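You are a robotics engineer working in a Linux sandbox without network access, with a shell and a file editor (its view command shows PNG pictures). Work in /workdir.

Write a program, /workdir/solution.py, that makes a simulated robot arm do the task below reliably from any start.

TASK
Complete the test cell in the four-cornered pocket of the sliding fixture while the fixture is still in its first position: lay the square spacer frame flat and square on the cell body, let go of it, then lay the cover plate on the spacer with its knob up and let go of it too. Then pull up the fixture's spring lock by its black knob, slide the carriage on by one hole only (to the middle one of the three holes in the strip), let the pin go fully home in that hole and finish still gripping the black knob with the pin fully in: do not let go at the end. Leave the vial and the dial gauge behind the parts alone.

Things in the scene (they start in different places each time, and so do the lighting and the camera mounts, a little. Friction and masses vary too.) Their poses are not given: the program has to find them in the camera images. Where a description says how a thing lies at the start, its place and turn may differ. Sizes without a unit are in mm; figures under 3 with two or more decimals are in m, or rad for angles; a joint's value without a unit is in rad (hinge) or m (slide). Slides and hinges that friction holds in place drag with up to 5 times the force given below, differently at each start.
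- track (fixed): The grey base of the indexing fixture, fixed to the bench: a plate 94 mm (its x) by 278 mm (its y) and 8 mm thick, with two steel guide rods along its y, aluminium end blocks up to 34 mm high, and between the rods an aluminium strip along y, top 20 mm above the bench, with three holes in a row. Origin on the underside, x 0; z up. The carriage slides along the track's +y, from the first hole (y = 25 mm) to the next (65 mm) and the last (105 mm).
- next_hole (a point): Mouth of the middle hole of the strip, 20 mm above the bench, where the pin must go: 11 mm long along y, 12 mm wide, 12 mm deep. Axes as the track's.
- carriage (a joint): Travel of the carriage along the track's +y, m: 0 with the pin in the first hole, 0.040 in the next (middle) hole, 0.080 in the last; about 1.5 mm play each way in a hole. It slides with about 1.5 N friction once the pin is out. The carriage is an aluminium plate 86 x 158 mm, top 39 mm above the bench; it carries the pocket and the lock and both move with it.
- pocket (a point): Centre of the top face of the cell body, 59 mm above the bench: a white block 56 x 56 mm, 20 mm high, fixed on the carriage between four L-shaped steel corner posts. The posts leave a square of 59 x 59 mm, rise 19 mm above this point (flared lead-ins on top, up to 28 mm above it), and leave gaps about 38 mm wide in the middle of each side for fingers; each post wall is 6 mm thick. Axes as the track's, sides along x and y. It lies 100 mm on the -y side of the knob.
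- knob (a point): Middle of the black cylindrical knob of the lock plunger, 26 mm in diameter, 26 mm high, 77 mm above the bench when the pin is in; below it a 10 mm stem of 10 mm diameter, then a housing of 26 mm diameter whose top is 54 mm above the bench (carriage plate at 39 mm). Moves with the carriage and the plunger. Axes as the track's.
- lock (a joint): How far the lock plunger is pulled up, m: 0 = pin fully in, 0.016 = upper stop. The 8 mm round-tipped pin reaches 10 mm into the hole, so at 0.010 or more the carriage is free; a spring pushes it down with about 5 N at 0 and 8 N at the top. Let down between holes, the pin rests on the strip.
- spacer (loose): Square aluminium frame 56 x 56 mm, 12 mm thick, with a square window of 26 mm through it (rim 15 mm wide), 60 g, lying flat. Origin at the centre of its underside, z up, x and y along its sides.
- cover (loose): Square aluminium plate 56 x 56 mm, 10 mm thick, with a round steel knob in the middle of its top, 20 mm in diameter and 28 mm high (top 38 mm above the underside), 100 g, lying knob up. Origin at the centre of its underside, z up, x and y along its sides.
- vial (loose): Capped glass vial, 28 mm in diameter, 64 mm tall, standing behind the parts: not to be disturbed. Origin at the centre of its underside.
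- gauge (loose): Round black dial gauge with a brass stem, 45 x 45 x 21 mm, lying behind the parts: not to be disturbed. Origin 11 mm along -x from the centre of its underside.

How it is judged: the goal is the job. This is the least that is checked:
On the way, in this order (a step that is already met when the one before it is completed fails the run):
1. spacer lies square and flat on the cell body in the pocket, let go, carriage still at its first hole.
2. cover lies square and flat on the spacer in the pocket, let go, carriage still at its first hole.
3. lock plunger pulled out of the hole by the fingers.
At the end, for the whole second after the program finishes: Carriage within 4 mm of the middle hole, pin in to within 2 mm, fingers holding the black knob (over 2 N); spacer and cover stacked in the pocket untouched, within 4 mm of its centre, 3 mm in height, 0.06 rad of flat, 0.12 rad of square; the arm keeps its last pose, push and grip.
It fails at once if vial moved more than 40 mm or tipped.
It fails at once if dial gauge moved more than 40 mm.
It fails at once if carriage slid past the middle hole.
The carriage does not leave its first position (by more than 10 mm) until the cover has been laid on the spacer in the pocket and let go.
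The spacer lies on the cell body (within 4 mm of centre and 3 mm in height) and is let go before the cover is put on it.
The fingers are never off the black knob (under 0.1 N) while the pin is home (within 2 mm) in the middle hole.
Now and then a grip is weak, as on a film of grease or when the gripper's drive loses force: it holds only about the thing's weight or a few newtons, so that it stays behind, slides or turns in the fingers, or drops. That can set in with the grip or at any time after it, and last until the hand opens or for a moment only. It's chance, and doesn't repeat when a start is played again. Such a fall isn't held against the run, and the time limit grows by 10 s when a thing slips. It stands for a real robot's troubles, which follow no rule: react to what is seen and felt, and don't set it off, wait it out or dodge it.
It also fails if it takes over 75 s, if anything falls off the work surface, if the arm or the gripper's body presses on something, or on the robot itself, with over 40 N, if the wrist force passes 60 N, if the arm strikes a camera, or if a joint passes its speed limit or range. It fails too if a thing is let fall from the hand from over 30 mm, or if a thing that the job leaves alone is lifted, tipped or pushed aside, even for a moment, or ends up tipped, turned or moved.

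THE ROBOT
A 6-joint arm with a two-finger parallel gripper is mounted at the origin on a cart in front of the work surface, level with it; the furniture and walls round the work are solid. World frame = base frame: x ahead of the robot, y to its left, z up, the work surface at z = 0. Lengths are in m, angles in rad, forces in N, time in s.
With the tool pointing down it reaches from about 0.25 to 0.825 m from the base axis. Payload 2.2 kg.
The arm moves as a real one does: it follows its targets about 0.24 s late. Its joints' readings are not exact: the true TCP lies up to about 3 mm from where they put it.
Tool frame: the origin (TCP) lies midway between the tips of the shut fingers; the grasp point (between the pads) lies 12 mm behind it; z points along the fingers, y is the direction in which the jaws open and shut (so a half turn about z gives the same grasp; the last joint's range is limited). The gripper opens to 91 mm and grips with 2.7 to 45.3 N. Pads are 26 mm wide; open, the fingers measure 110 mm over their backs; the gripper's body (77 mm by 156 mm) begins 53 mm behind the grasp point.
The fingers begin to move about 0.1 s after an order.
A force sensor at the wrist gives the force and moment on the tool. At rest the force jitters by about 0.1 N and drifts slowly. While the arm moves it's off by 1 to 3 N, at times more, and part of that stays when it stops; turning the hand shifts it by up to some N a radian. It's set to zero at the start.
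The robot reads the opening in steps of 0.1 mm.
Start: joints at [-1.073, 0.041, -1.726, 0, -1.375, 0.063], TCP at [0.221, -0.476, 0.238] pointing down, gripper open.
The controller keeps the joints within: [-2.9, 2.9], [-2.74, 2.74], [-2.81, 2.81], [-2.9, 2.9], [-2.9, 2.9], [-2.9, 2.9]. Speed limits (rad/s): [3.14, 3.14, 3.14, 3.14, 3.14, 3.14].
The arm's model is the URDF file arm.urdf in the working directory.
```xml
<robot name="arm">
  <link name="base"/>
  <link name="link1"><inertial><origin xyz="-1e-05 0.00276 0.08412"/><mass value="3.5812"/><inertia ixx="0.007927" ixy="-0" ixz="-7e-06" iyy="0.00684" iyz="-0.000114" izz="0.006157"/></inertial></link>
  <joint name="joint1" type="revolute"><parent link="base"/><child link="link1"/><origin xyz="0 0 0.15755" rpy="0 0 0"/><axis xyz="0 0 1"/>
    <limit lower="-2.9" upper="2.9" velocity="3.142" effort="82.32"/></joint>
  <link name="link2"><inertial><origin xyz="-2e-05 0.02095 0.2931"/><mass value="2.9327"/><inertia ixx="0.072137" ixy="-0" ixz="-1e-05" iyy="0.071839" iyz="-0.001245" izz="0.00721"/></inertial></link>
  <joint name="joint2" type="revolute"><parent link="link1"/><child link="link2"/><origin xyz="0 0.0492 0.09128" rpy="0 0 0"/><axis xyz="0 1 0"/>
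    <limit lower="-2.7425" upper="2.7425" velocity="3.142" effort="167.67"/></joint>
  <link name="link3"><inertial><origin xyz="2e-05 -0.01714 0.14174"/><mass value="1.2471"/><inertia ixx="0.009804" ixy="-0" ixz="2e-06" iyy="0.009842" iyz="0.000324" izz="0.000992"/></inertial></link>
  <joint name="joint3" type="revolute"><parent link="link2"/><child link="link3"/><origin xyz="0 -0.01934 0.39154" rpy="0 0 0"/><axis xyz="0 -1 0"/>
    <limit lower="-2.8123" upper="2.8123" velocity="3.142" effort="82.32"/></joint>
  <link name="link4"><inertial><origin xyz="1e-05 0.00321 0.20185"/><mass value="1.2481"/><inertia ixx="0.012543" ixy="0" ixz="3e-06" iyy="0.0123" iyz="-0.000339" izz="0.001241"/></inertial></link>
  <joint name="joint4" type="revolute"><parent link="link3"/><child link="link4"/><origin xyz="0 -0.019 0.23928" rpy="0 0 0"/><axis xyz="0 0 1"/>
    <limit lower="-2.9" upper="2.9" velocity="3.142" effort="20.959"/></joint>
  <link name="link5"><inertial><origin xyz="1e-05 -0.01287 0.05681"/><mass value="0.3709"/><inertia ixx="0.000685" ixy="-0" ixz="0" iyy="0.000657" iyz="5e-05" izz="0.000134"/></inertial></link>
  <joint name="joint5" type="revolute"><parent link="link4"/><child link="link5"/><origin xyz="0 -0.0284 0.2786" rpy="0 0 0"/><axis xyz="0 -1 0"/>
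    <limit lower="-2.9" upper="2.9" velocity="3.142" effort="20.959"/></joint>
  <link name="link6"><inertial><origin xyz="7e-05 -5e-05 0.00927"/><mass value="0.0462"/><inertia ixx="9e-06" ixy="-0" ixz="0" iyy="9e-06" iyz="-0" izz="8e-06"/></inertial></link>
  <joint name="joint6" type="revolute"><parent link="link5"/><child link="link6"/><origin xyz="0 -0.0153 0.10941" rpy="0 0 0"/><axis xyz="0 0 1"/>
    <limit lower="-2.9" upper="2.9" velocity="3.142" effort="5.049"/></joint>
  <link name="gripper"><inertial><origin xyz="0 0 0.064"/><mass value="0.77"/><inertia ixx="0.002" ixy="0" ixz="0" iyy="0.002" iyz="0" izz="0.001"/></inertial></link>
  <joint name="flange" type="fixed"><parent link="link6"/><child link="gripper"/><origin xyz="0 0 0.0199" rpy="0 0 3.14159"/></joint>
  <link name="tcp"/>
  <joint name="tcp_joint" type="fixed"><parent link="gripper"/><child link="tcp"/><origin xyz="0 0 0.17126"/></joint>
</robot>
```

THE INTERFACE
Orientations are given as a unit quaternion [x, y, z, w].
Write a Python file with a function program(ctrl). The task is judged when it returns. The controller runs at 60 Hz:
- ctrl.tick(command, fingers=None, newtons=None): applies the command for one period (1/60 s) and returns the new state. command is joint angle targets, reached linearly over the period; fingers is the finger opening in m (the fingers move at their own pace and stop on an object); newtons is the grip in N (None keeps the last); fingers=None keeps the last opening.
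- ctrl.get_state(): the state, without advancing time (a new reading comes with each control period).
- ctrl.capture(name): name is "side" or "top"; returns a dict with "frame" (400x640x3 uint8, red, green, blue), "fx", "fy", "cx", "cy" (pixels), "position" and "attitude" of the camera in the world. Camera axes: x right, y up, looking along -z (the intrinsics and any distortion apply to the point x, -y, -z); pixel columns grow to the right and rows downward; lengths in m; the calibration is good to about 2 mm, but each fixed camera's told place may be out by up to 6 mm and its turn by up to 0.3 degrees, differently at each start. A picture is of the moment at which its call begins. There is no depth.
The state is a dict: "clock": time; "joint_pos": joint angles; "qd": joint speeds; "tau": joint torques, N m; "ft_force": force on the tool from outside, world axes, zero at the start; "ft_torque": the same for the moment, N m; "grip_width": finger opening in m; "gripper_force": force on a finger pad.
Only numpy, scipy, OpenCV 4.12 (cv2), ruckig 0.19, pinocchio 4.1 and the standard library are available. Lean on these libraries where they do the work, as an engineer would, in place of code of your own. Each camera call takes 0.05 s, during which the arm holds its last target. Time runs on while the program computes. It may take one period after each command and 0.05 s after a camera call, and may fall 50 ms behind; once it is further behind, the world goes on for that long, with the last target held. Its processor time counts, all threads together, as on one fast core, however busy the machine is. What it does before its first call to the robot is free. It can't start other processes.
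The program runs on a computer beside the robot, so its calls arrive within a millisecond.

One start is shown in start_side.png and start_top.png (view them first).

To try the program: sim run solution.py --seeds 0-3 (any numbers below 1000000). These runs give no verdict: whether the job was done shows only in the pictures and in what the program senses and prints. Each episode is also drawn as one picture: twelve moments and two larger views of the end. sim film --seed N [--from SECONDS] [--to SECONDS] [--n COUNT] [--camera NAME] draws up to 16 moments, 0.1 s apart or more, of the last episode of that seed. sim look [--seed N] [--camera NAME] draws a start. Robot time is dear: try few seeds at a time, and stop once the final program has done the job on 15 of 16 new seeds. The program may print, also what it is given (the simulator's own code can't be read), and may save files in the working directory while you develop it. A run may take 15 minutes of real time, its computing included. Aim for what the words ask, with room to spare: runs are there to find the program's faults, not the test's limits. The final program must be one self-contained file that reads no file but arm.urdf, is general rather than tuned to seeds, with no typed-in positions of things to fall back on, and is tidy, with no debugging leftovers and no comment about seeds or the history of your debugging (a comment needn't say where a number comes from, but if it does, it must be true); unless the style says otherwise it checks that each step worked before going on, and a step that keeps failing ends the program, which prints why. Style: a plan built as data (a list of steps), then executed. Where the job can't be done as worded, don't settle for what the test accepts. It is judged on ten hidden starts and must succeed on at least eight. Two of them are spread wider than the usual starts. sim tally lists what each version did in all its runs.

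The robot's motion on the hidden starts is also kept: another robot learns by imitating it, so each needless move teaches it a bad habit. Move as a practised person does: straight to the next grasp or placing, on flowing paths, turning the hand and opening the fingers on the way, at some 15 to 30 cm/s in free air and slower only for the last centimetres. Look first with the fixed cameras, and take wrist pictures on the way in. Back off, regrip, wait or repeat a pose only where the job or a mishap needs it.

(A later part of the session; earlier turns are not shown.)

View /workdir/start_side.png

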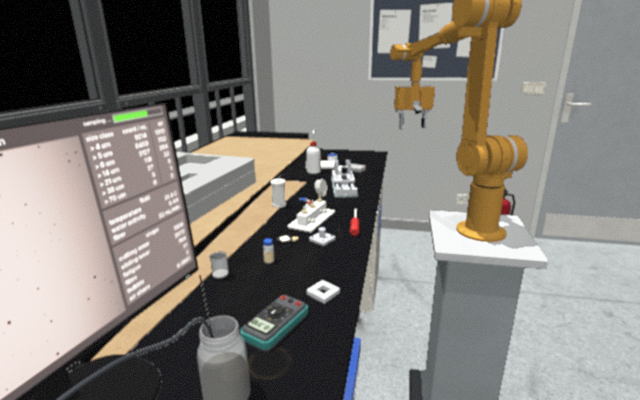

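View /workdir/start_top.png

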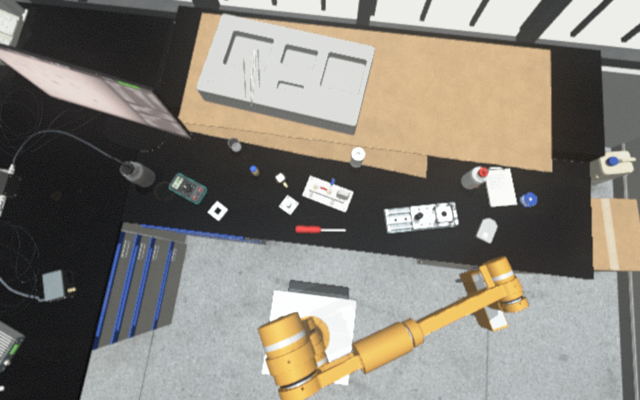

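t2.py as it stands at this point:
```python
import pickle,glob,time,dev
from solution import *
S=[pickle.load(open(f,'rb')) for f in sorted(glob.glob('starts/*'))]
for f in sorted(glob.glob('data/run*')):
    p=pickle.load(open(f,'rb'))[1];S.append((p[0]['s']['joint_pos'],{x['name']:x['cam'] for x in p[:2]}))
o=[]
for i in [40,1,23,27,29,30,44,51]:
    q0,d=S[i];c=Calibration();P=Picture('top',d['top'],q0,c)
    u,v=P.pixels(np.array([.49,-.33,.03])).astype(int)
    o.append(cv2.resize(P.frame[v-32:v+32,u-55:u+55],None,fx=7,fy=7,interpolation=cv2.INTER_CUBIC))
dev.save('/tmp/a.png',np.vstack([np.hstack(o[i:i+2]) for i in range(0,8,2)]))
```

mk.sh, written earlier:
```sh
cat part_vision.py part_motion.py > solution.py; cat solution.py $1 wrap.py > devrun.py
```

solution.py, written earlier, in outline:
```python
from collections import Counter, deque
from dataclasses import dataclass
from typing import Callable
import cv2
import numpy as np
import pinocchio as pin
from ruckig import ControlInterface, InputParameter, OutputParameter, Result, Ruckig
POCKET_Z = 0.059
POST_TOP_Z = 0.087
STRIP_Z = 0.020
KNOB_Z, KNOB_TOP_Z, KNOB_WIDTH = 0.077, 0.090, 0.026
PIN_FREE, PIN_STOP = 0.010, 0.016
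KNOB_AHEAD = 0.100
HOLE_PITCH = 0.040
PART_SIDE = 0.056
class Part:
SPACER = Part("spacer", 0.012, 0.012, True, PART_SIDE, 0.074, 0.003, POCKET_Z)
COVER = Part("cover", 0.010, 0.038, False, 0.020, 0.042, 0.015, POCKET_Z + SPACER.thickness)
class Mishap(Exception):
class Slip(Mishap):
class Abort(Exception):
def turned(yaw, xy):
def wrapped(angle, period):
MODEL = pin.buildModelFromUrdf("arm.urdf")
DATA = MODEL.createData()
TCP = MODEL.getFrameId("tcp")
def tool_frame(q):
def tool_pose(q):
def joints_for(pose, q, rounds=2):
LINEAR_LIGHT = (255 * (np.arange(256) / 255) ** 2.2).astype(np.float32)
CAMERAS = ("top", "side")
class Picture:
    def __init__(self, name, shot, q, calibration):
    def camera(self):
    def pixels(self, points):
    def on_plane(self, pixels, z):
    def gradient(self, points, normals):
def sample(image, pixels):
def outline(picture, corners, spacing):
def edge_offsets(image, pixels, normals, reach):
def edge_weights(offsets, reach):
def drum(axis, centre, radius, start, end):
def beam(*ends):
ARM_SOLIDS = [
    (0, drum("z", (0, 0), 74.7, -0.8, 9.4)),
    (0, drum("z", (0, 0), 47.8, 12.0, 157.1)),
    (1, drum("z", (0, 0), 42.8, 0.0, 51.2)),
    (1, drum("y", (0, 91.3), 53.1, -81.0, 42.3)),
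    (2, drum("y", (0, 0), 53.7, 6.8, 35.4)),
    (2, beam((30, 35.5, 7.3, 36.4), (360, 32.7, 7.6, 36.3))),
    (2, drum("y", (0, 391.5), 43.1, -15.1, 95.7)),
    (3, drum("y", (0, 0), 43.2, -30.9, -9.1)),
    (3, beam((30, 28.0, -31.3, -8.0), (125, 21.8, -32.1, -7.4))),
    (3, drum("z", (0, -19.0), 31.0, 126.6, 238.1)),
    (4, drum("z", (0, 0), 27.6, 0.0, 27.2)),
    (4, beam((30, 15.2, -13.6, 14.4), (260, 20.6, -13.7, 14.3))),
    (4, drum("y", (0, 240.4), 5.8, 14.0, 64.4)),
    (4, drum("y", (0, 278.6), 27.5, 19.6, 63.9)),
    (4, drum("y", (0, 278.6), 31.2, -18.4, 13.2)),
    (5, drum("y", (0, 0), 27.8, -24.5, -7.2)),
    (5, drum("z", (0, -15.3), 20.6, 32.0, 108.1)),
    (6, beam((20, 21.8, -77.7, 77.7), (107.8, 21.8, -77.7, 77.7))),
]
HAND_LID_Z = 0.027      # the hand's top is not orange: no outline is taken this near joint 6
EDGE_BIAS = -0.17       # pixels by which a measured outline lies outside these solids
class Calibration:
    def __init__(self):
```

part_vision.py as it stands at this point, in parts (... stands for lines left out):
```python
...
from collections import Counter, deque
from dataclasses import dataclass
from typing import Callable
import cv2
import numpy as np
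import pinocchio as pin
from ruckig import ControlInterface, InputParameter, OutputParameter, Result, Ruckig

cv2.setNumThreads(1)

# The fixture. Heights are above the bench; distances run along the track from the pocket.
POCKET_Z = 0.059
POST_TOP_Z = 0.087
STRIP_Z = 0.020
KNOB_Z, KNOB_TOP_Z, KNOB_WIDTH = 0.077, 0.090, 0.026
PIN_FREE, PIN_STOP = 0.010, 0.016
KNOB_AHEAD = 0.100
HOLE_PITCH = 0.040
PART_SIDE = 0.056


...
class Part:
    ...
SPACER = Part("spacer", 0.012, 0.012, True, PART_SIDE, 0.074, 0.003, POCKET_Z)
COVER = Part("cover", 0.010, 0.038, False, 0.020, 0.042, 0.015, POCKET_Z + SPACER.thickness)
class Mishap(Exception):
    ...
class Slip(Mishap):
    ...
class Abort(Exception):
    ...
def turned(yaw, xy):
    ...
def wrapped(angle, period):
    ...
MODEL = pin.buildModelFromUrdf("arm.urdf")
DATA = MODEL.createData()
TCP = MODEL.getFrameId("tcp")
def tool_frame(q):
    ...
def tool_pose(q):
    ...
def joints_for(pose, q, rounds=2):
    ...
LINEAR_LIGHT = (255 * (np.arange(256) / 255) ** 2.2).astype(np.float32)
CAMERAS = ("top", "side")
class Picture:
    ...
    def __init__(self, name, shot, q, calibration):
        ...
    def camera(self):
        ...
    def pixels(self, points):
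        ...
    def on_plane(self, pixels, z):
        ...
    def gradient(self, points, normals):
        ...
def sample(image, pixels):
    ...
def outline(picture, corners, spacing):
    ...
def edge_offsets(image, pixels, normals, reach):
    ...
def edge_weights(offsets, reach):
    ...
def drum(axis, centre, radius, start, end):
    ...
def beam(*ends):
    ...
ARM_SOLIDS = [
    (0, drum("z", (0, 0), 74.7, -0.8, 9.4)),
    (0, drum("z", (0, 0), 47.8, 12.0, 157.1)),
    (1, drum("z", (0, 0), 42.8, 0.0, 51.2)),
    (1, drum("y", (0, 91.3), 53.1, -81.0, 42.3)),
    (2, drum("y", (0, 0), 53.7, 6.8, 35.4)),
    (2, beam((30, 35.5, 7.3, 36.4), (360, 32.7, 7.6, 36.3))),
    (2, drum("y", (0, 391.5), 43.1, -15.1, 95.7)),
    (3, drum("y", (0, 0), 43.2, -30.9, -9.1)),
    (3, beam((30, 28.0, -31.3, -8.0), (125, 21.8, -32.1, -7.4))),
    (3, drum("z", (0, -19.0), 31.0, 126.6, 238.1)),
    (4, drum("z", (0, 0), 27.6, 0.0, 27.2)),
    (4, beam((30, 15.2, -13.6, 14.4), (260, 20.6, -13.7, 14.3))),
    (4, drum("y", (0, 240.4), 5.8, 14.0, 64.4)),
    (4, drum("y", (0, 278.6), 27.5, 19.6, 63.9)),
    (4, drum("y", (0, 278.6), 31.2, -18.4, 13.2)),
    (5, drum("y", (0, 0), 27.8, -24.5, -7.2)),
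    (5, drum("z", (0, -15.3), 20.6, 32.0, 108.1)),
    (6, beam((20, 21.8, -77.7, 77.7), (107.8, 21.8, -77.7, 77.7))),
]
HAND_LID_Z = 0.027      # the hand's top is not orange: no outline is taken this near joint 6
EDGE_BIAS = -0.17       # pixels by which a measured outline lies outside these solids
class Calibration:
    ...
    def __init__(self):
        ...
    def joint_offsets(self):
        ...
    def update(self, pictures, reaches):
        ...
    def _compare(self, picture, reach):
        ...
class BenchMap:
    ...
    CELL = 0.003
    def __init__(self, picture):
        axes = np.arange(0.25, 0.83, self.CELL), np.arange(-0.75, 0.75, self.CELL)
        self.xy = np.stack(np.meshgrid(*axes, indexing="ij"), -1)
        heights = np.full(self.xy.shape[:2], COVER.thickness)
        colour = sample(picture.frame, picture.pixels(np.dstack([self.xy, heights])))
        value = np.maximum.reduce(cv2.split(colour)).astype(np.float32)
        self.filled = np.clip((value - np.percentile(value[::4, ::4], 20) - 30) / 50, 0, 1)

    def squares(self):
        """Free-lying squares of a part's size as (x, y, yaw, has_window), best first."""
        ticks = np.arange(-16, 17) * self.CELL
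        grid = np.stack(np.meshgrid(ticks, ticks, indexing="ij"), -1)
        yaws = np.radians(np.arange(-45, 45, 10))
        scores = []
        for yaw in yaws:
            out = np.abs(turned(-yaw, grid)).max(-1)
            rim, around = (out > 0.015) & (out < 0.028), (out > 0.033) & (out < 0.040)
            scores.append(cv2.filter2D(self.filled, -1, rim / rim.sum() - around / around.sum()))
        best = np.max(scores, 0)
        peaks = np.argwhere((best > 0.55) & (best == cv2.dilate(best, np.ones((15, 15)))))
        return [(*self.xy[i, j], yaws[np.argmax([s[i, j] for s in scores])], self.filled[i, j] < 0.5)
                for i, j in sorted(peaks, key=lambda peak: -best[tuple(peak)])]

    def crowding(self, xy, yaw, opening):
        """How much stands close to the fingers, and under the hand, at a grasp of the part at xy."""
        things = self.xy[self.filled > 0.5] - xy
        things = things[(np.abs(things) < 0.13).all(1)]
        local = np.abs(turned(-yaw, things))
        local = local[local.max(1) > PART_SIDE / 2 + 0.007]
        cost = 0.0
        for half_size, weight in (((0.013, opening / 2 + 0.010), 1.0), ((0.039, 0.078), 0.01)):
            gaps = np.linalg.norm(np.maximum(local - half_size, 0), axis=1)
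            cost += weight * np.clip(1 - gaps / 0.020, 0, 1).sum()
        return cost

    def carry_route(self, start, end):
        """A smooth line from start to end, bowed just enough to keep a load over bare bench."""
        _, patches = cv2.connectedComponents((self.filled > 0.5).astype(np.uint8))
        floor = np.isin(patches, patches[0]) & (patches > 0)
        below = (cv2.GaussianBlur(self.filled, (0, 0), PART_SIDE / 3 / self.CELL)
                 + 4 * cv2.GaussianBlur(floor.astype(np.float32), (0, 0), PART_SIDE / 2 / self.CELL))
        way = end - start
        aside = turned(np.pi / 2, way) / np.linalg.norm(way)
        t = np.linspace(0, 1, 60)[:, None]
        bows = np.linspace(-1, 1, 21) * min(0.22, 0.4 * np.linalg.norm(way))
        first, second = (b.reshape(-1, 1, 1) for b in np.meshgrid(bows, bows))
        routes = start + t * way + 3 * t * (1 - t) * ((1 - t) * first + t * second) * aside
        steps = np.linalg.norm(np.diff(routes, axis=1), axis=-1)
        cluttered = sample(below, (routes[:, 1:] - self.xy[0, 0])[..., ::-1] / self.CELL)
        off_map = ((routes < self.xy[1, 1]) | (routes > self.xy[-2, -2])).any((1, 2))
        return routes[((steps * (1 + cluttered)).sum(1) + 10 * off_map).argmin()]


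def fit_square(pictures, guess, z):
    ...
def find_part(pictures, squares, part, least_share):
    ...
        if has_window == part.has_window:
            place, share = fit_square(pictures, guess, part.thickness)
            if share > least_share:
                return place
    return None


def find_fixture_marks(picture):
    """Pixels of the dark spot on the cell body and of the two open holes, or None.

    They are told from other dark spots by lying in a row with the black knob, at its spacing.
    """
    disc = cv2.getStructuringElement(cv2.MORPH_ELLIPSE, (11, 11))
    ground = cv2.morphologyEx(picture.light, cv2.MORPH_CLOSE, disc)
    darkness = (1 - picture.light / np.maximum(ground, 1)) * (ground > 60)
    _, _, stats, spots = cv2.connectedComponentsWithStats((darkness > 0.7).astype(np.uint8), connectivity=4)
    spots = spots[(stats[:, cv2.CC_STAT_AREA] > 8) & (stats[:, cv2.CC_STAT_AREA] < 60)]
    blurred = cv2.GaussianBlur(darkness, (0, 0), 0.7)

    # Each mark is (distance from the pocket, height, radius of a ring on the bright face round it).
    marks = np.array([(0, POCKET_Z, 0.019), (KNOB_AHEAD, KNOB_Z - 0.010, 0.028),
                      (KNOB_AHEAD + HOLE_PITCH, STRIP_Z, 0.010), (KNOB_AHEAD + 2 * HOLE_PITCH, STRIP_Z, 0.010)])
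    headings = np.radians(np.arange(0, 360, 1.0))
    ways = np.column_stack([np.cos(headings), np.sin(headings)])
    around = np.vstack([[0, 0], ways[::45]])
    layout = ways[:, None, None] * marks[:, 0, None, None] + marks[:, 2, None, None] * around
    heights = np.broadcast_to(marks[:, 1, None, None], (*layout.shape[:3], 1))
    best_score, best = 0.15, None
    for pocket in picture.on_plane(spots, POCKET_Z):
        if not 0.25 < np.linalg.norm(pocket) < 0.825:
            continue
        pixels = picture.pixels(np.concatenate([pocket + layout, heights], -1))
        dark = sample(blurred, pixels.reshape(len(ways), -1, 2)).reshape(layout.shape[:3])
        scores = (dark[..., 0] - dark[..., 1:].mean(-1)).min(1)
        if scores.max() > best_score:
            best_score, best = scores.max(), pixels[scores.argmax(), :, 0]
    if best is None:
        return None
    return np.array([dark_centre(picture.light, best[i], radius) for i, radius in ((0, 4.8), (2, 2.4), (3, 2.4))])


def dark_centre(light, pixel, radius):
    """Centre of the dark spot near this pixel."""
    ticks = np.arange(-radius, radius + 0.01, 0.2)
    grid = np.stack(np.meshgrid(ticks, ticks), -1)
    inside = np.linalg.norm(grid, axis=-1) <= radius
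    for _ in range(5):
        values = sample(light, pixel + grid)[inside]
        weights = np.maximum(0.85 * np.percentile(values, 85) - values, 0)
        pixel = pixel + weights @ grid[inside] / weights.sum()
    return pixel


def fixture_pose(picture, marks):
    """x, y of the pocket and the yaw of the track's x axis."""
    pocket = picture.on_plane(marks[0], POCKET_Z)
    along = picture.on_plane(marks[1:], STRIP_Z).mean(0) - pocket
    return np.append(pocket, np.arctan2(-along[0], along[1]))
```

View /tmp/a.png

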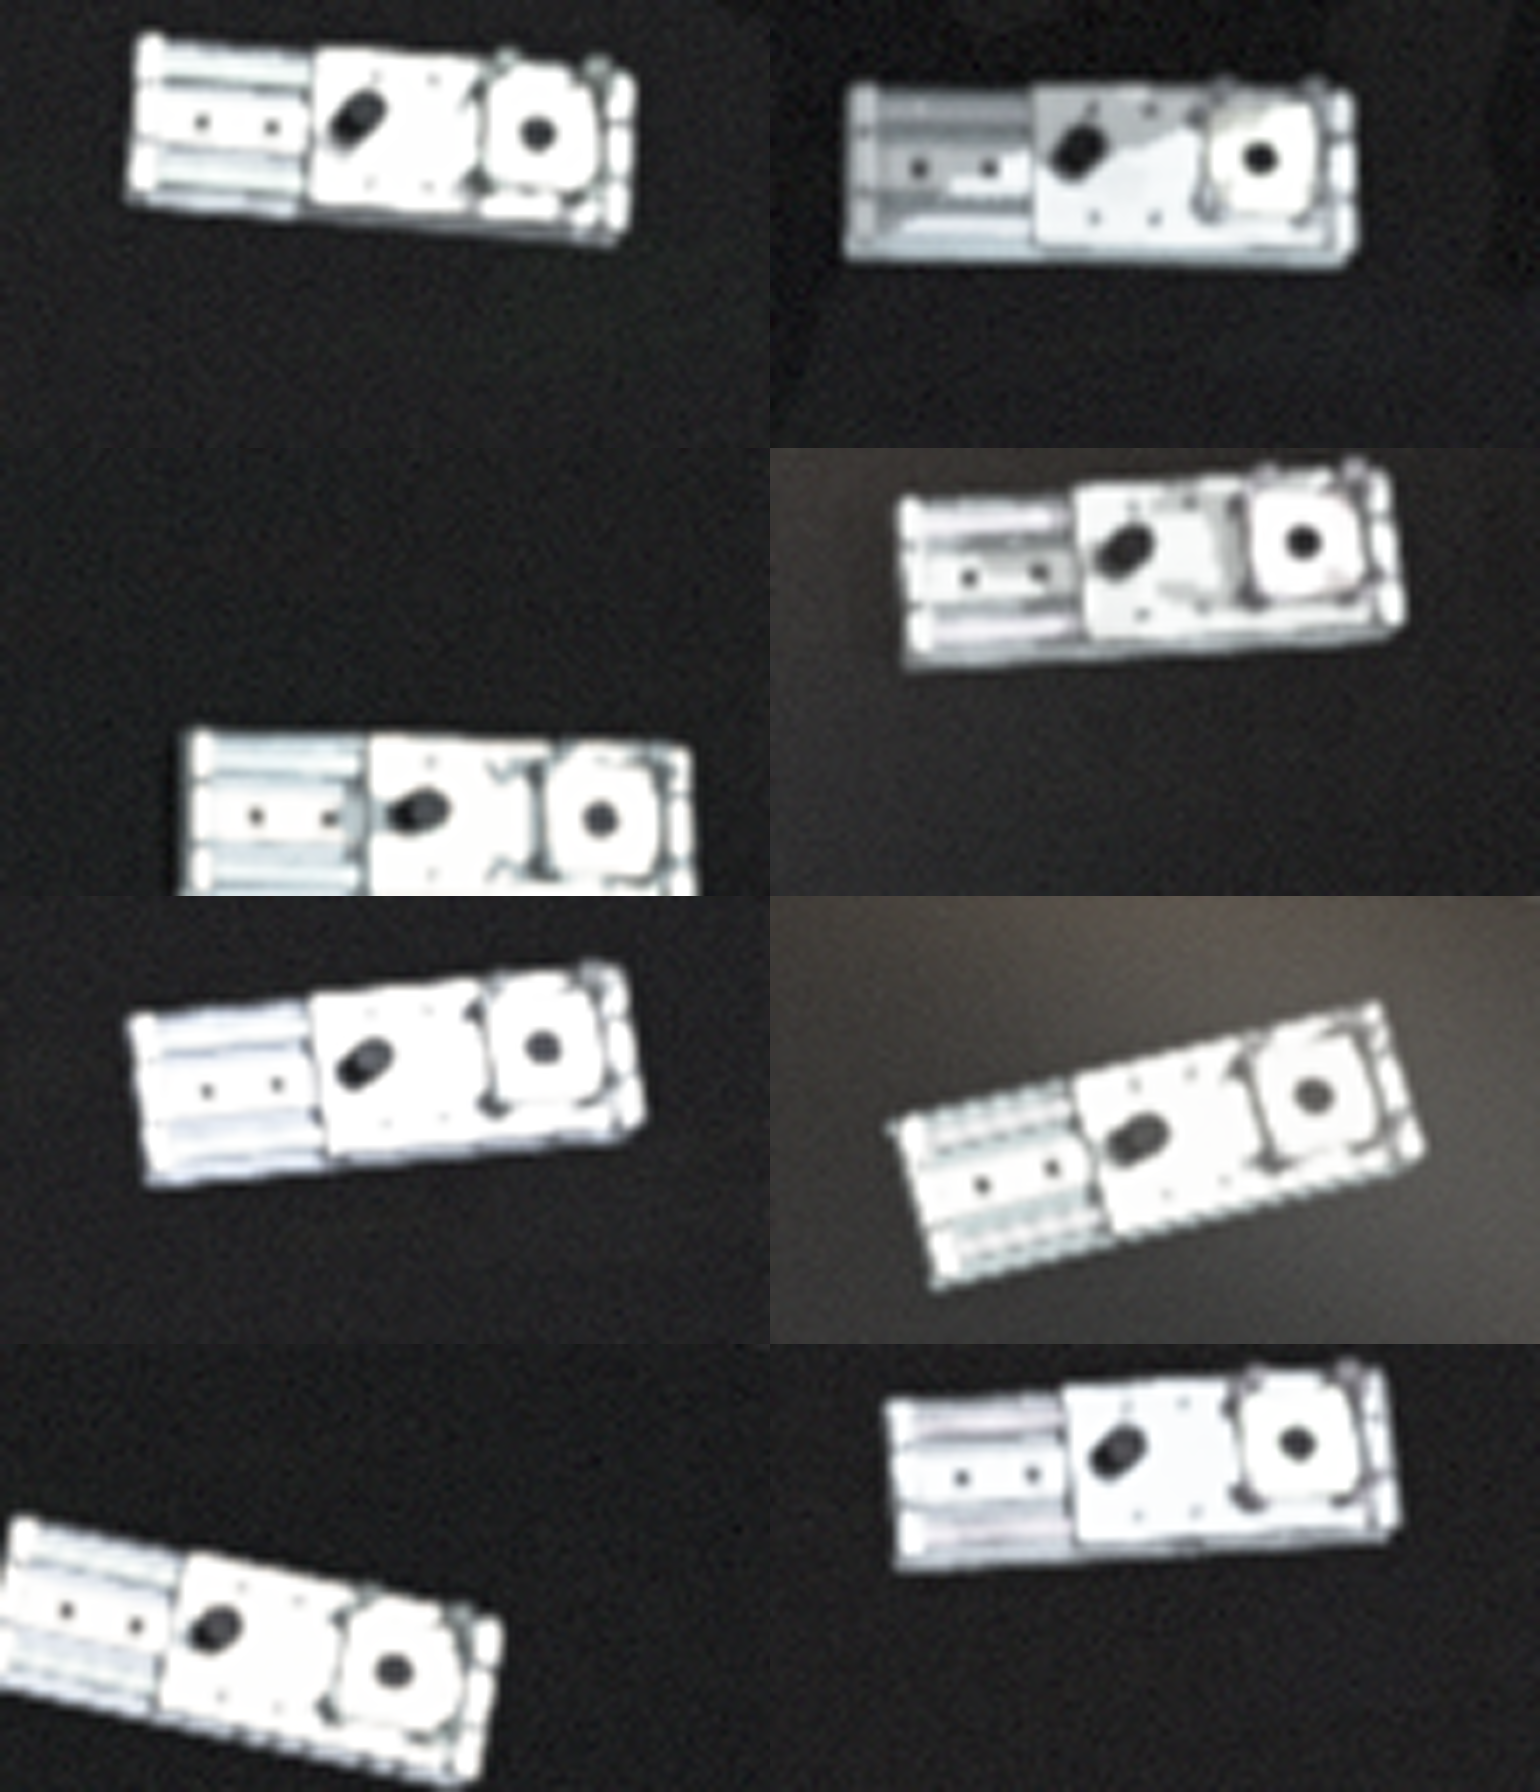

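```bash
cd /workdir; python3 - <<'E'
s=open('part_vision.py').read()
a=s.index("def find_fixture_marks");b=s.index("def dark_centre")
s=s[:a]+'''def find_fixture_marks(picture):
    """Pixels of the dark spot on the cell body and of the two open holes, or None.

    The spot is told from others by the black knob and the holes lying in a row with it,
    on a bright strip as wide as the fixture that has dark bench on either side.
    """
    disc = cv2.getStructuringElement(cv2.MORPH_ELLIPSE, (11, 11))
    ground = cv2.morphologyEx(picture.light, cv2.MORPH_CLOSE, disc)
    darkness = (1 - picture.light / np.maximum(ground, 1)) * (ground > 40)
    _, _, stats, spots = cv2.connectedComponentsWithStats((darkness > 0.6).astype(np.uint8), connectivity=4)
    spots = spots[(stats[:, cv2.CC_STAT_AREA] > 8) & (stats[:, cv2.CC_STAT_AREA] < 60)]
    bright = np.clip((picture.light - 25) / 25, 0, 1)

    # Points as (across, along, height) from the pocket.
    knob = [(0, KNOB_AHEAD, KNOB_Z)]
    holes = [(0, KNOB_AHEAD + n * HOLE_PITCH, STRIP_Z) for n in (1, 2)]
    faces = [(x, y, POCKET_Z) for x in (-0.019, 0.019) for y in (-0.019, 0, 0.019)]
    faces += [(x, y, CARRIAGE_Z) for x in (-0.030, 0.030) for y in (0.060, 0.080, 0.100)]
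    beside = [(x, y, 0) for x in (-0.075, 0.075) for y in (0, 0.040, 0.080, 0.120, 0.160, 0.200)]
    points = np.array(knob + holes + faces + beside)
    layouts = np.array([np.column_stack([turned(yaw, points[:, :2]), points[:, 2]])
                        for yaw in np.radians(np.arange(360))])
    near_dark = cv2.GaussianBlur(cv2.dilate(darkness, np.ones((3, 3))), (0, 0), 1.0)
    candidates = []
    for spot, pocket in zip(spots, picture.on_plane(spots, POCKET_Z)):
        if 0.25 < np.linalg.norm(pocket) < 0.825:
            pixels = picture.pixels(layouts + (*pocket, 0))
            dark = sample(near_dark, pixels[:, :3])
            on_fixture, off_fixture = np.split(sample(bright, pixels[:, 3:]), 2, axis=1)
            scores = ((on_fixture.mean(1) - off_fixture.mean(1)) * dark[:, 0]
                      * (1 + np.minimum(dark[:, 1:], 0.5).sum(1)) / 2)
            candidates.append((scores.max(), spot, *pixels[scores.argmax(), 1:3]))
    candidates.sort(key=lambda candidate: -candidate[0])
    if DBG: print(np.round([c[0] for c in candidates[:3]], 2), end=" ")

    for score, *guesses in candidates:
        if score < 0.45:
            break
        marks = np.array([dark_centre(picture.light, *pair) for pair in zip(guesses, (4.8, 2.4, 2.4))])
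        *pocket, yaw = fixture_pose(picture, marks)
        seen = turned(-yaw, picture.on_plane(marks[1:], STRIP_Z) - pocket)
        if np.abs(seen - points[1:3, :2]).max() < 0.006:
            return marks
    return None


'''+s[b:]
def rep(a,b):
    global s
    assert s.count(a)==1,a
    s=s.replace(a,b)
rep("STRIP_Z = 0.020\n","CARRIAGE_Z, STRIP_Z = 0.039, 0.020\nDBG = 0\n")
rep("weights = np.maximum(0.85 * np.percentile(values, 85) - values, 0)","weights = np.maximum(0.85 * np.percentile(values, 75) - values, 1e-9)")
rep("- 30) / 50, 0, 1)","- 30) / 90, 0, 1)")
rep("peaks = np.argwhere((best > 0.55)","peaks = np.argwhere((best > 0.45)")
rep("self.xy[self.filled > 0.5]","self.xy[self.filled > 0.4]")
rep('''        return routes[((steps * (1 + cluttered)).sum(1) + 10 * off_map).argmin()]''','''        beyond = np.maximum(routes[:, 1:, 0] - max(start[0], end[0]), 0)    # towards the things at the back
        return routes[((steps * (1 + cluttered + 12 * beyond)).sum(1) + 10 * off_map).argmin()]''')
open('part_vision.py','w').write(s)
E
sh mk.sh; sed -i 's/^o=\[\];S=/import solution;solution.DBG=1\no=[];S=/; s/precision=1/precision=2/' t.py; python3 t.py | cut -c1-150
```

View /tmp/a.png

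```text
[0.96 0.61 0.36] 622 0.16 [ 488.52 -433.08    2.85] [  0.04 141.09  -0.04 180.84] [100.     0.     5.6  100.     1.13   6.71] -0.2
[0.99 0.69 0.42] 500 0.21 [ 525.22 -375.53   -1.49] [  1.37 141.84  -1.37 180.23] [100.     0.     5.01 100.     0.04   2.39] 0.3
[0.94 0.68 0.5 ] 546 0.18 [ 468.07 -338.7   -15.46] [ -0.12 139.14   0.12 179.21] [100.     0.01   3.66 100.     0.12   2.49] -0.2
[0.99 0.68 0.57] 607 0.18 [ 543.29 -387.55   -5.79] [ -1.96 144.38   1.96 183.33] [100.     0.     3.72 100.     0.     2.77] 1.4
[0.98 0.74 0.7 ] 
Traceback (most recent call last):
  File "/workdir/t.py", line 11, in <module>
    b=BenchMap(P[0]);sq=b.squares();m=find_fixture_marks(P[0]);fx=fixture_pose(P[0],m)
                                                                  ~~~~~~~~~~~~^^^^^^^^
  File "/workdir/solution.py", line 445, in fixture_pose
    pocket = picture.on_plane(marks[0], POCKET_Z)
                              ~~~~~^^^
TypeError: 'NoneType' object is not subscriptable
```

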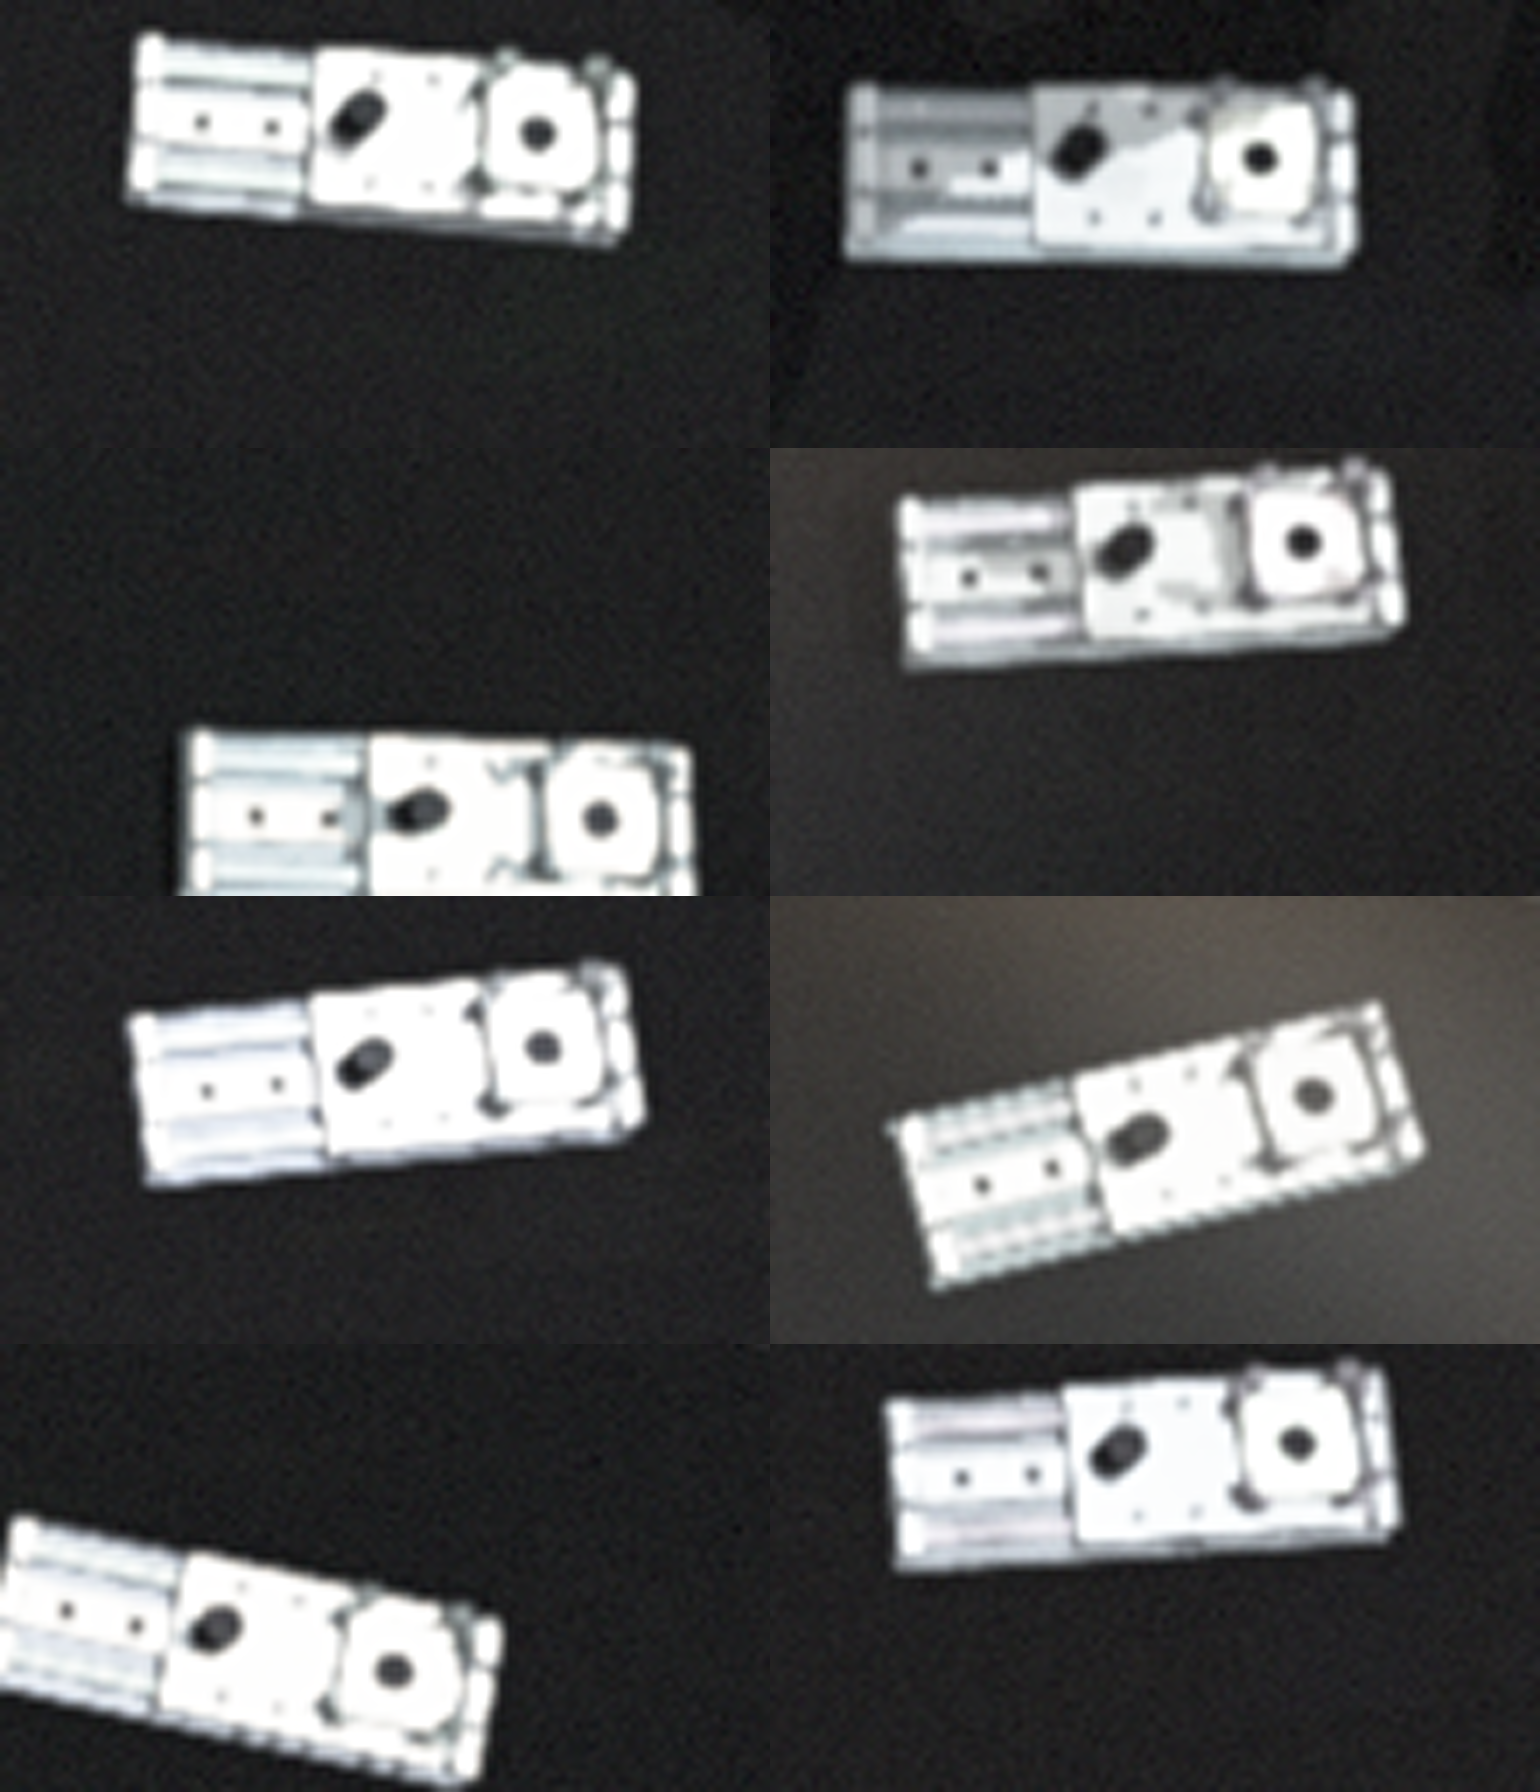

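```bash
cd /workdir; python3 - <<'E'
s=open('part_vision.py').read()
def rep(a,b):
    global s
    assert s.count(a)==1,a
    s=s.replace(a,b)
rep('''    faces = [(x, y, POCKET_Z)''','''    strip = [(0, KNOB_AHEAD + n * HOLE_PITCH, STRIP_Z) for n in (1.35, 1.65)]
    faces = [(x, y, POCKET_Z)''')
rep("knob + holes + faces + beside","knob + holes + strip + faces + beside")
rep("    near_dark = cv2.GaussianBlur(cv2.dilate(darkness, np.ones((3, 3))), (0, 0), 1.0)\n","    darkness = cv2.GaussianBlur(darkness, (0, 0), 0.7)\n")
rep('''            dark = sample(near_dark, pixels[:, :3])
            on_fixture, off_fixture = np.split(sample(bright, pixels[:, 3:]), 2, axis=1)
            scores = ((on_fixture.mean(1) - off_fixture.mean(1)) * dark[:, 0]
                      * (1 + np.minimum(dark[:, 1:], 0.5).sum(1)) / 2)
''','''            at_knob, at_holes, at_strip = np.split(sample(darkness, pixels[:, :5]), [1, 3], axis=1)
            on_fixture, off_fixture = np.split(sample(bright, pixels[:, 5:]), 2, axis=1)
            scores = ((on_fixture - off_fixture).mean(1) * at_knob[:, 0]
                      * (1 + 2 * (at_holes - at_strip).mean(1)))
''')
rep("if score < 0.45","if score < 0.7")
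open('part_vision.py','w').write(s)
E
sh mk.sh; python3 t.py | cut -c1-150
```

```text
[1.87 0.61 0.27] 622 0.16 [ 488.52 -433.08    2.85] [  0.04 141.09  -0.04 180.84] [100.     0.     5.6  100.     1.13   6.71] -0.2
[2.08 1.03 0.28] 500 0.21 [ 525.22 -375.53   -1.49] [  1.37 141.85  -1.37 180.23] [100.     0.     5.01 100.     0.04   2.39] 0.3
[1.79 1.01 0.35] 546 0.18 [ 468.07 -338.7   -15.47] [ -0.13 139.15   0.13 179.21] [100.     0.01   3.66 100.     0.12   2.49] -0.2
[1.87 0.84 0.54] 607 0.18 [ 543.29 -387.55  -11.78] [  0.16 141.02  -0.16 181.33] [100.     0.     3.72 100.     0.     2.77] 1.4
[1.84 0.76 0.66] 674 0.14 [ 504.39 -466.31  -12.76] [ -0.04 140.41   0.04 180.23] [100.     0.     2.67 100.     0.98   4.58] -0.8
[1.86 0.66 0.3 ] 501 0.17 [ 559.58 -412.8     4.36] [  0.02 139.14  -0.02 178.86] [100.     0.06   4.79 100.     0.37   2.78] 0.7
[1.92 0.75 0.24] 416 0.16 [ 471.43 -459.25  -10.03] [ -0.08 139.75   0.08 179.76] [100.     0.43   4.23 100.     0.     3.57] 0.5
[2.2  1.36 1.19] 669 0.15 [ 557.22 -347.21    0.36] [ -0.13 138.92   0.13 178.29] [100.     0.     5.33 100.     0.48   2.47] 0.9
[1.98 0.91 0.88] 579 0.17 [ 500.46 -342.24    8.1 ] [ -0.09 139.58   0.09 179.62] [100.     0.     4.98 100.     0.94   8.55] -1.7
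[1.86 0.75 0.22] 621 0.18 [ 579.59 -380.93   16.86] [  0.09 141.17  -0.09 181.25] [100.     0.     6.31 100.     0.     4.22] 0.6
[1.92 0.79 0.23] 566 0.15 [ 549.04 -369.01   -4.96] [ -0.17 139.41   0.17 179.55] [100.     0.     3.71 100.     0.67   2.87] 0.7
[1.68 0.87 0.25] 477 0.16 [ 435.6  -343.31   -5.62] [  0.01 140.51  -0.01 180.31] [100.     0.     4.55 100.     0.07   1.44] 0.5
[2.12 1.08 0.22] 680 0.14 [ 474.82 -366.92  -16.41] [ -0.09 140.66   0.09 180.92] [100.     0.     2.29 100.     0.     2.8 ] 0.0
[1.68 0.97 0.26] 517 0.15 [ 535.37 -367.79  -12.18] [  0.02 141.18  -0.02 181.1 ] [100.     0.     4.11 100.     0.     1.54] 0.2
[1.81 0.72 0.61] 431 0.21 [ 535.42 -382.31    3.29] [  0.17 140.22  -0.17 180.66] [100.     0.     4.82 100.     0.44   5.4 ] -0.1
[1.99 1.27 0.53] 665 0.15 [ 521.23 -470.86  -10.48] [  0.04 140.31  -0.04 180.41] [100.     1.32   5.39 100.     0.12   2.35] -2.0
[1.9  0.63 0.48] 420 0.20 [ 563.09 -439.05   11.18] [ -0.12 140.49   0.12 180.63] [100.     0.05   5.66 100.     0.21   6.26] 0.0
[1.77 0.62 0.37] 588 0.18 [ 579.46 -407.76    7.08] [ -0.18 139.38   0.18 179.61] [100.     1.49   5.68 100.     1.06   4.04] 0.5
[1.89 0.73 0.34] 449 0.38 [ 478.2  -462.76   12.57] [ -0.06 141.32   0.06 181.46] [100.     0.     0.64 100.     1.06   0.15] 0.6
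[1.72 0.65 0.37] 466 0.26 [ 566.09 -400.47    0.22] [ -0.26 140.21   0.26 179.9 ] [100.     0.     4.28 100.     0.     5.23] 0.3
[1.79 0.76 0.31] 422 0.23 [ 571.98 -352.62   -3.  ] [ -0.09 138.82   0.09 178.62] [100.     0.01   8.24 100.     0.     2.5 ] -0.1
[1.71 0.65 0.49] 535 0.17 [ 587.94 -394.48    8.52] [ -0.28 140.53   0.28 180.25] [100.     0.     7.49 100.     0.01   3.88] -0.9
[1.83 0.74 0.45] 433 0.17 [ 470.58 -337.18   15.14] [  0.08 139.15  -0.08 179.17] [100.     0.23   0.73 100.     0.01   4.26] -0.5
[1.54 0.61 0.52] 471 0.17 [ 404.13 -435.68   -3.24] [  0.2  136.92  -0.2  180.22] [100.     0.     0.   100.     0.     5.24] 0.2
[2.09 0.64 0.29] 585 0.15 [ 490.17 -438.51   13.59] [ -0.02 140.02   0.02 179.9 ] [100.     0.13   2.01 100.     0.42   0.31] -0.5
[1.82 0.75 0.35] 515 0.33 [ 488.79 -421.97   -4.27] [  0.11 139.54  -0.11 179.45] [100.     0.     3.25 100.     0.05   5.17] -0.0
[2.05 0.95 0.36] 450 0.20 [ 549.03 -369.91   -9.61] [  0.03 138.95  -0.03 179.78] [100.     0.03   4.3  100.     0.19   2.58] -0.6
[1.96 0.71 0.66] 644 0.16 [ 556.29 -409.57    2.49] [  0.72 138.84  -0.72 179.01] [100.     0.     3.62 100.     0.45   5.4 ] 1.7
[1.66 0.96 0.67] 505 0.18 [ 446.11 -387.14   13.54] [ -0.38 141.2    0.38 181.34] [100.     0.29   0.95 100.     0.     5.51] -1.2
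[1.49 0.7  0.31] 464 0.17 [ 529.58 -401.23    5.3 ] [  0.07 140.81  -0.07 180.64] [100.     0.     5.29 100.     0.     3.93] 0.3
[1.76 0.71 0.45] 594 0.16 [ 508.2  -412.38   15.57] [ -0.1  139.77   0.1  179.85] [100.     0.     3.64 100.     0.     5.96] -0.7
[2.06 0.75 0.28] 649 0.13 [ 539.57 -386.92   14.23] [ -0.21 140.04   0.21 179.77] [100.     2.23   7.24 100.     0.     3.9 ] 0.2
[1.75 0.82 0.24] 406 0.19 [ 520.66 -439.2   -10.88] [  0.01 140.95  -0.01 180.84] [100.     0.03   1.52 100.     0.     3.4 ] -0.3
[1.86 0.74 0.44] 461 0.16 [ 553.71 -441.08    9.7 ] [  0.11 141.1   -0.11 181.08] [100.     0.     6.13 100.     0.     4.2 ] -0.8
[2.03 0.78 0.31] 600 0.15 [ 469.6  -389.8    16.57] [ -0.12 139.4    0.12 179.38] [100.     0.     4.12 100.     0.07   2.88] -1.2
[1.93 0.41 0.2 ] 640 0.16 [ 418.62 -445.27   -7.01] [  0.07 141.56  -0.07 181.13] [100.     0.02   5.81 100.     0.15   7.22] -1.8
[2.1  0.98 0.28] 679 0.16 [ 502.71 -372.46    5.6 ] [ -0.33 140.02   0.33 179.44] [100.     0.     6.47  97.14   1.83   6.55] 0.3
[2.06 0.82 0.69] 585 0.16 [ 558.66 -423.04   -4.62] [  0.2  140.3   -0.2  181.06] [100.     0.02   4.58  98.48   0.19   6.46] 1.4
[1.78 0.73 0.31] 523 0.25 [ 436.74 -472.89    3.9 ] [ -0.24 140.58   0.24 180.83] [100.     0.     3.87 100.     0.03   5.7 ] 0.5
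[1.78 0.82 0.3 ] 437 0.15 [ 424.66 -323.89  -14.55] [  0.21 139.68  -0.21 179.75] [100.     0.     0.45 100.     0.11   3.29] -0.5
[1.79 0.76 0.47] 471 0.17 [ 543.79 -399.29   -5.2 ] [  0.25 140.21  -0.25 179.91] [100.     0.07   2.64 100.     1.39   3.08] 1.0
[1.98 0.74 0.68] 495 0.17 [ 528.94 -391.78   12.69] [  0.08 139.32  -0.08 178.93] [100.     0.02   5.84 100.     0.     4.43] -0.3
[2.16 0.96 0.25] 668 0.14 [ 427.53 -444.74  -16.  ] [ -0.03 140.36   0.03 180.41] [100.     0.     1.27 100.     0.     1.32] -0.3
[1.56 0.69 0.6 ] 459 0.20 [ 454.48 -413.69  -15.61] [  0.13 138.87  -0.13 178.83] [100.     0.08   3.23 100.     0.05   2.64] -1.0
[1.72 0.88 0.34] 600 0.19 [ 431.6  -325.87  -11.05] [ -0.   138.79   0.   178.57] [100.     0.     0.91 100.     0.     4.1 ] -0.6
[2.03 0.31 0.23] 636 0.15 [ 481.28 -441.98  -13.9 ] [ -0.   139.89   0.   180.  ] [100.     0.     2.48  98.44   0.1    3.34] -0.3
[1.8  0.53 0.31] 679 0.16 [ 525.28 -362.27  -11.87] [  0.   138.9   -0.   178.92] [100.     0.09   2.78 100.     0.05   2.52] -0.5
[1.97 0.89 0.35] 547 0.16 [ 477.26 -346.74   -4.45] [  0.03 139.91  -0.03 180.21] [100.     0.19   5.48 100.     0.47   4.84] -0.6
[2.02 0.68 0.48] 629 0.16 [ 542.67 -344.78   15.39] [ -0.08 140.59   0.08 180.37] [100.     0.92   5.39 100.     0.     6.9 ] 0.8
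[1.93 0.73 0.29] 659 0.16 [ 477.34 -462.75  -16.54] [ -0.18 140.92   0.18 180.73] [100.     0.     1.54 100.     0.     2.86] -0.0
[1.55 0.72 0.3 ] 716 0.14 [ 526.82 -390.27   -8.24] [  0.06 139.5   -0.06 179.34] [100.     0.     4.34 100.     0.09   1.99] 1.0
[1.8  0.63 0.55] 433 0.16 [ 557.11 -396.97    2.93] [ -0.27 139.     0.27 179.  ] [100.     3.59   2.82 100.     0.     6.19] 1.3
```

```bash
cd /workdir; cat > t2.py <<'E'
import pickle,glob,time,dev
from solution import *
np.set_printoptions(precision=1,suppress=True,linewidth=170)
S=[pickle.load(open(f,'rb')) for f in sorted(glob.glob('starts/*'))]
o=[];ims=[]
for i,(q0,d) in enumerate(S):
    R=[]
    for reaches in [(8,4,2,2),(8,8,6,4,4,3,2,2,2)]:
        c=Calibration();P=[Picture(n,d[n],q0,c) for n in CAMERAS];c.update(P,reaches)
        offs=[c._compare(p,2)[1] for p in P];R.append(c.errors)
        pos=P[0].on_plane(np.array([[230,200],[440,210.]]),.02).ravel()*1e3
        o.append(pos)
        if i in (18,19,25,20,38,0): print(i,[(len(x),round(float(np.median(abs(x))),2)) for x in offs],c.errors*1e3,pos)
    if i in (18,25): ims.append(np.hstack([p.frame for p in P]))
o=np.array(o);print(abs(o[::2]-o[1::2]).max(1))
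dev.save('/tmp/a.png',np.vstack(ims))
E
python3 t2.py
```

View /tmp/a.png

```text
0 [(262, 0.16), (360, 0.17)] [ 3.9  0.2 -0.1  4.   0.   1.6  0.9  0.3  2.6 -2.3  1.1 -2.9  0.9 -1.   0.2  0.9  0.7 -0.1] [ 566.6  345.   408.8 -475.3]
0 [(263, 0.15), (361, 0.17)] [ 3.9  0.2 -0.4  4.   0.1  1.6  0.9  0.1  2.5 -2.3  1.3 -2.9  0.9 -0.9  0.1  1.1  0.7 -0. ] [ 566.3  344.8  408.7 -475.3]
18 [(223, 0.55), (226, 0.24)] [ 3.3 -3.5  3.7 -4.5  2.5  0.6  3.9 -0.8 -2.   0.2 -2.7 -2.1  2.6  0.6  0.1  0.6  0.3 -0.1] [ 524.9  353.3  486.4 -474. ]
18 [(211, 0.14), (226, 0.23)] [ 1.3 -4.2  2.1 -4.3  1.8  0.9  3.9 -1.  -2.   0.4 -2.5 -2.1  2.5  0.9 -0.4  1.   0.4 -0.1] [ 523.4  352.6  485.2 -473.9]
19 [(231, 0.29), (235, 0.23)] [-1.7 -4.6  1.7 -2.6  2.2  3.2  3.1  6.4 -1.2  0.6 -1.6 -1.1  0.1  0.5  0.   0.5  0.  -0. ] [ 510.3  378.4  445.2 -443.7]
19 [(234, 0.17), (235, 0.24)] [-2.4 -4.8  0.6 -2.7  2.2  3.1  3.1  6.4 -1.1  0.8 -1.6 -1.1  0.1  0.5 -0.1  0.5 -0.1  0. ] [ 509.4  377.6  444.3 -443.8]
20 [(253, 0.21), (169, 0.27)] [-0.1  2.5 -4.2 -1.1 -0.3 -2.3  1.6  4.6  0.9 -0.7  1.8 -1.9  1.9  1.3  0.2  0.6  0.8  0. ] [ 497.8  350.3  440.7 -462.2]
20 [(249, 0.19), (167, 0.26)] [-0.3  2.6 -4.4 -1.2 -0.4 -2.2  1.5  4.2  1.  -0.6  1.8 -1.9  1.8  1.2  0.1  0.6  0.7 -0. ] [ 497.6  350.2  440.6 -462.2]
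25 [(244, 0.5), (271, 0.19)] [-0.7 -1.6 -0.4 -2.6  2.1  1.1 -0.5 -0.5  1.3 -2.1 -0.6 -0.1 -0.5  0.3  0.2 -0.1 -0.2 -0. ] [ 490.5  359.4  476.9 -471.8]
25 [(231, 0.19), (274, 0.19)] [-1.8 -1.8 -2.3 -3.4  1.9 -1.9 -1.3 -0.8  1.3 -2.  -0.5  0.6  0.3  0.6  0.   0.3  0.  -0.1] [ 490.6  356.8  474.6 -473.3]
38 [(230, 0.32), (293, 0.19)] [-2.8 -2.   2.2  0.4  2.4  3.  -1.8  2.6 -1.3  0.9 -0.6 -7.1  1.1  0.2  0.1  0.4  0.2 -0.1] [ 484.7  360.7  469.3 -470.7]
38 [(230, 0.16), (294, 0.18)] [-3.5 -2.1  1.  -0.   2.4  2.  -2.1  2.6 -1.2  0.9 -0.5 -6.9  1.3  0.3  0.2  0.8  0.3 -0.1] [ 484.3  359.5  468.2 -471.3]
[0.2 0.1 0.1 0.1 0.1 0.1 0.1 0.1 0.2 0.1 0.  0.2 0.1 0.3 0.8 0.  0.1 0.1 1.4 0.9 0.1 0.8 0.1 0.8 0.2 2.6 0.2 0.2 0.3 0.2 0.2 0.1 0.1 0.  0.1 0.2 0.1 0.1 1.2 0.1]
```

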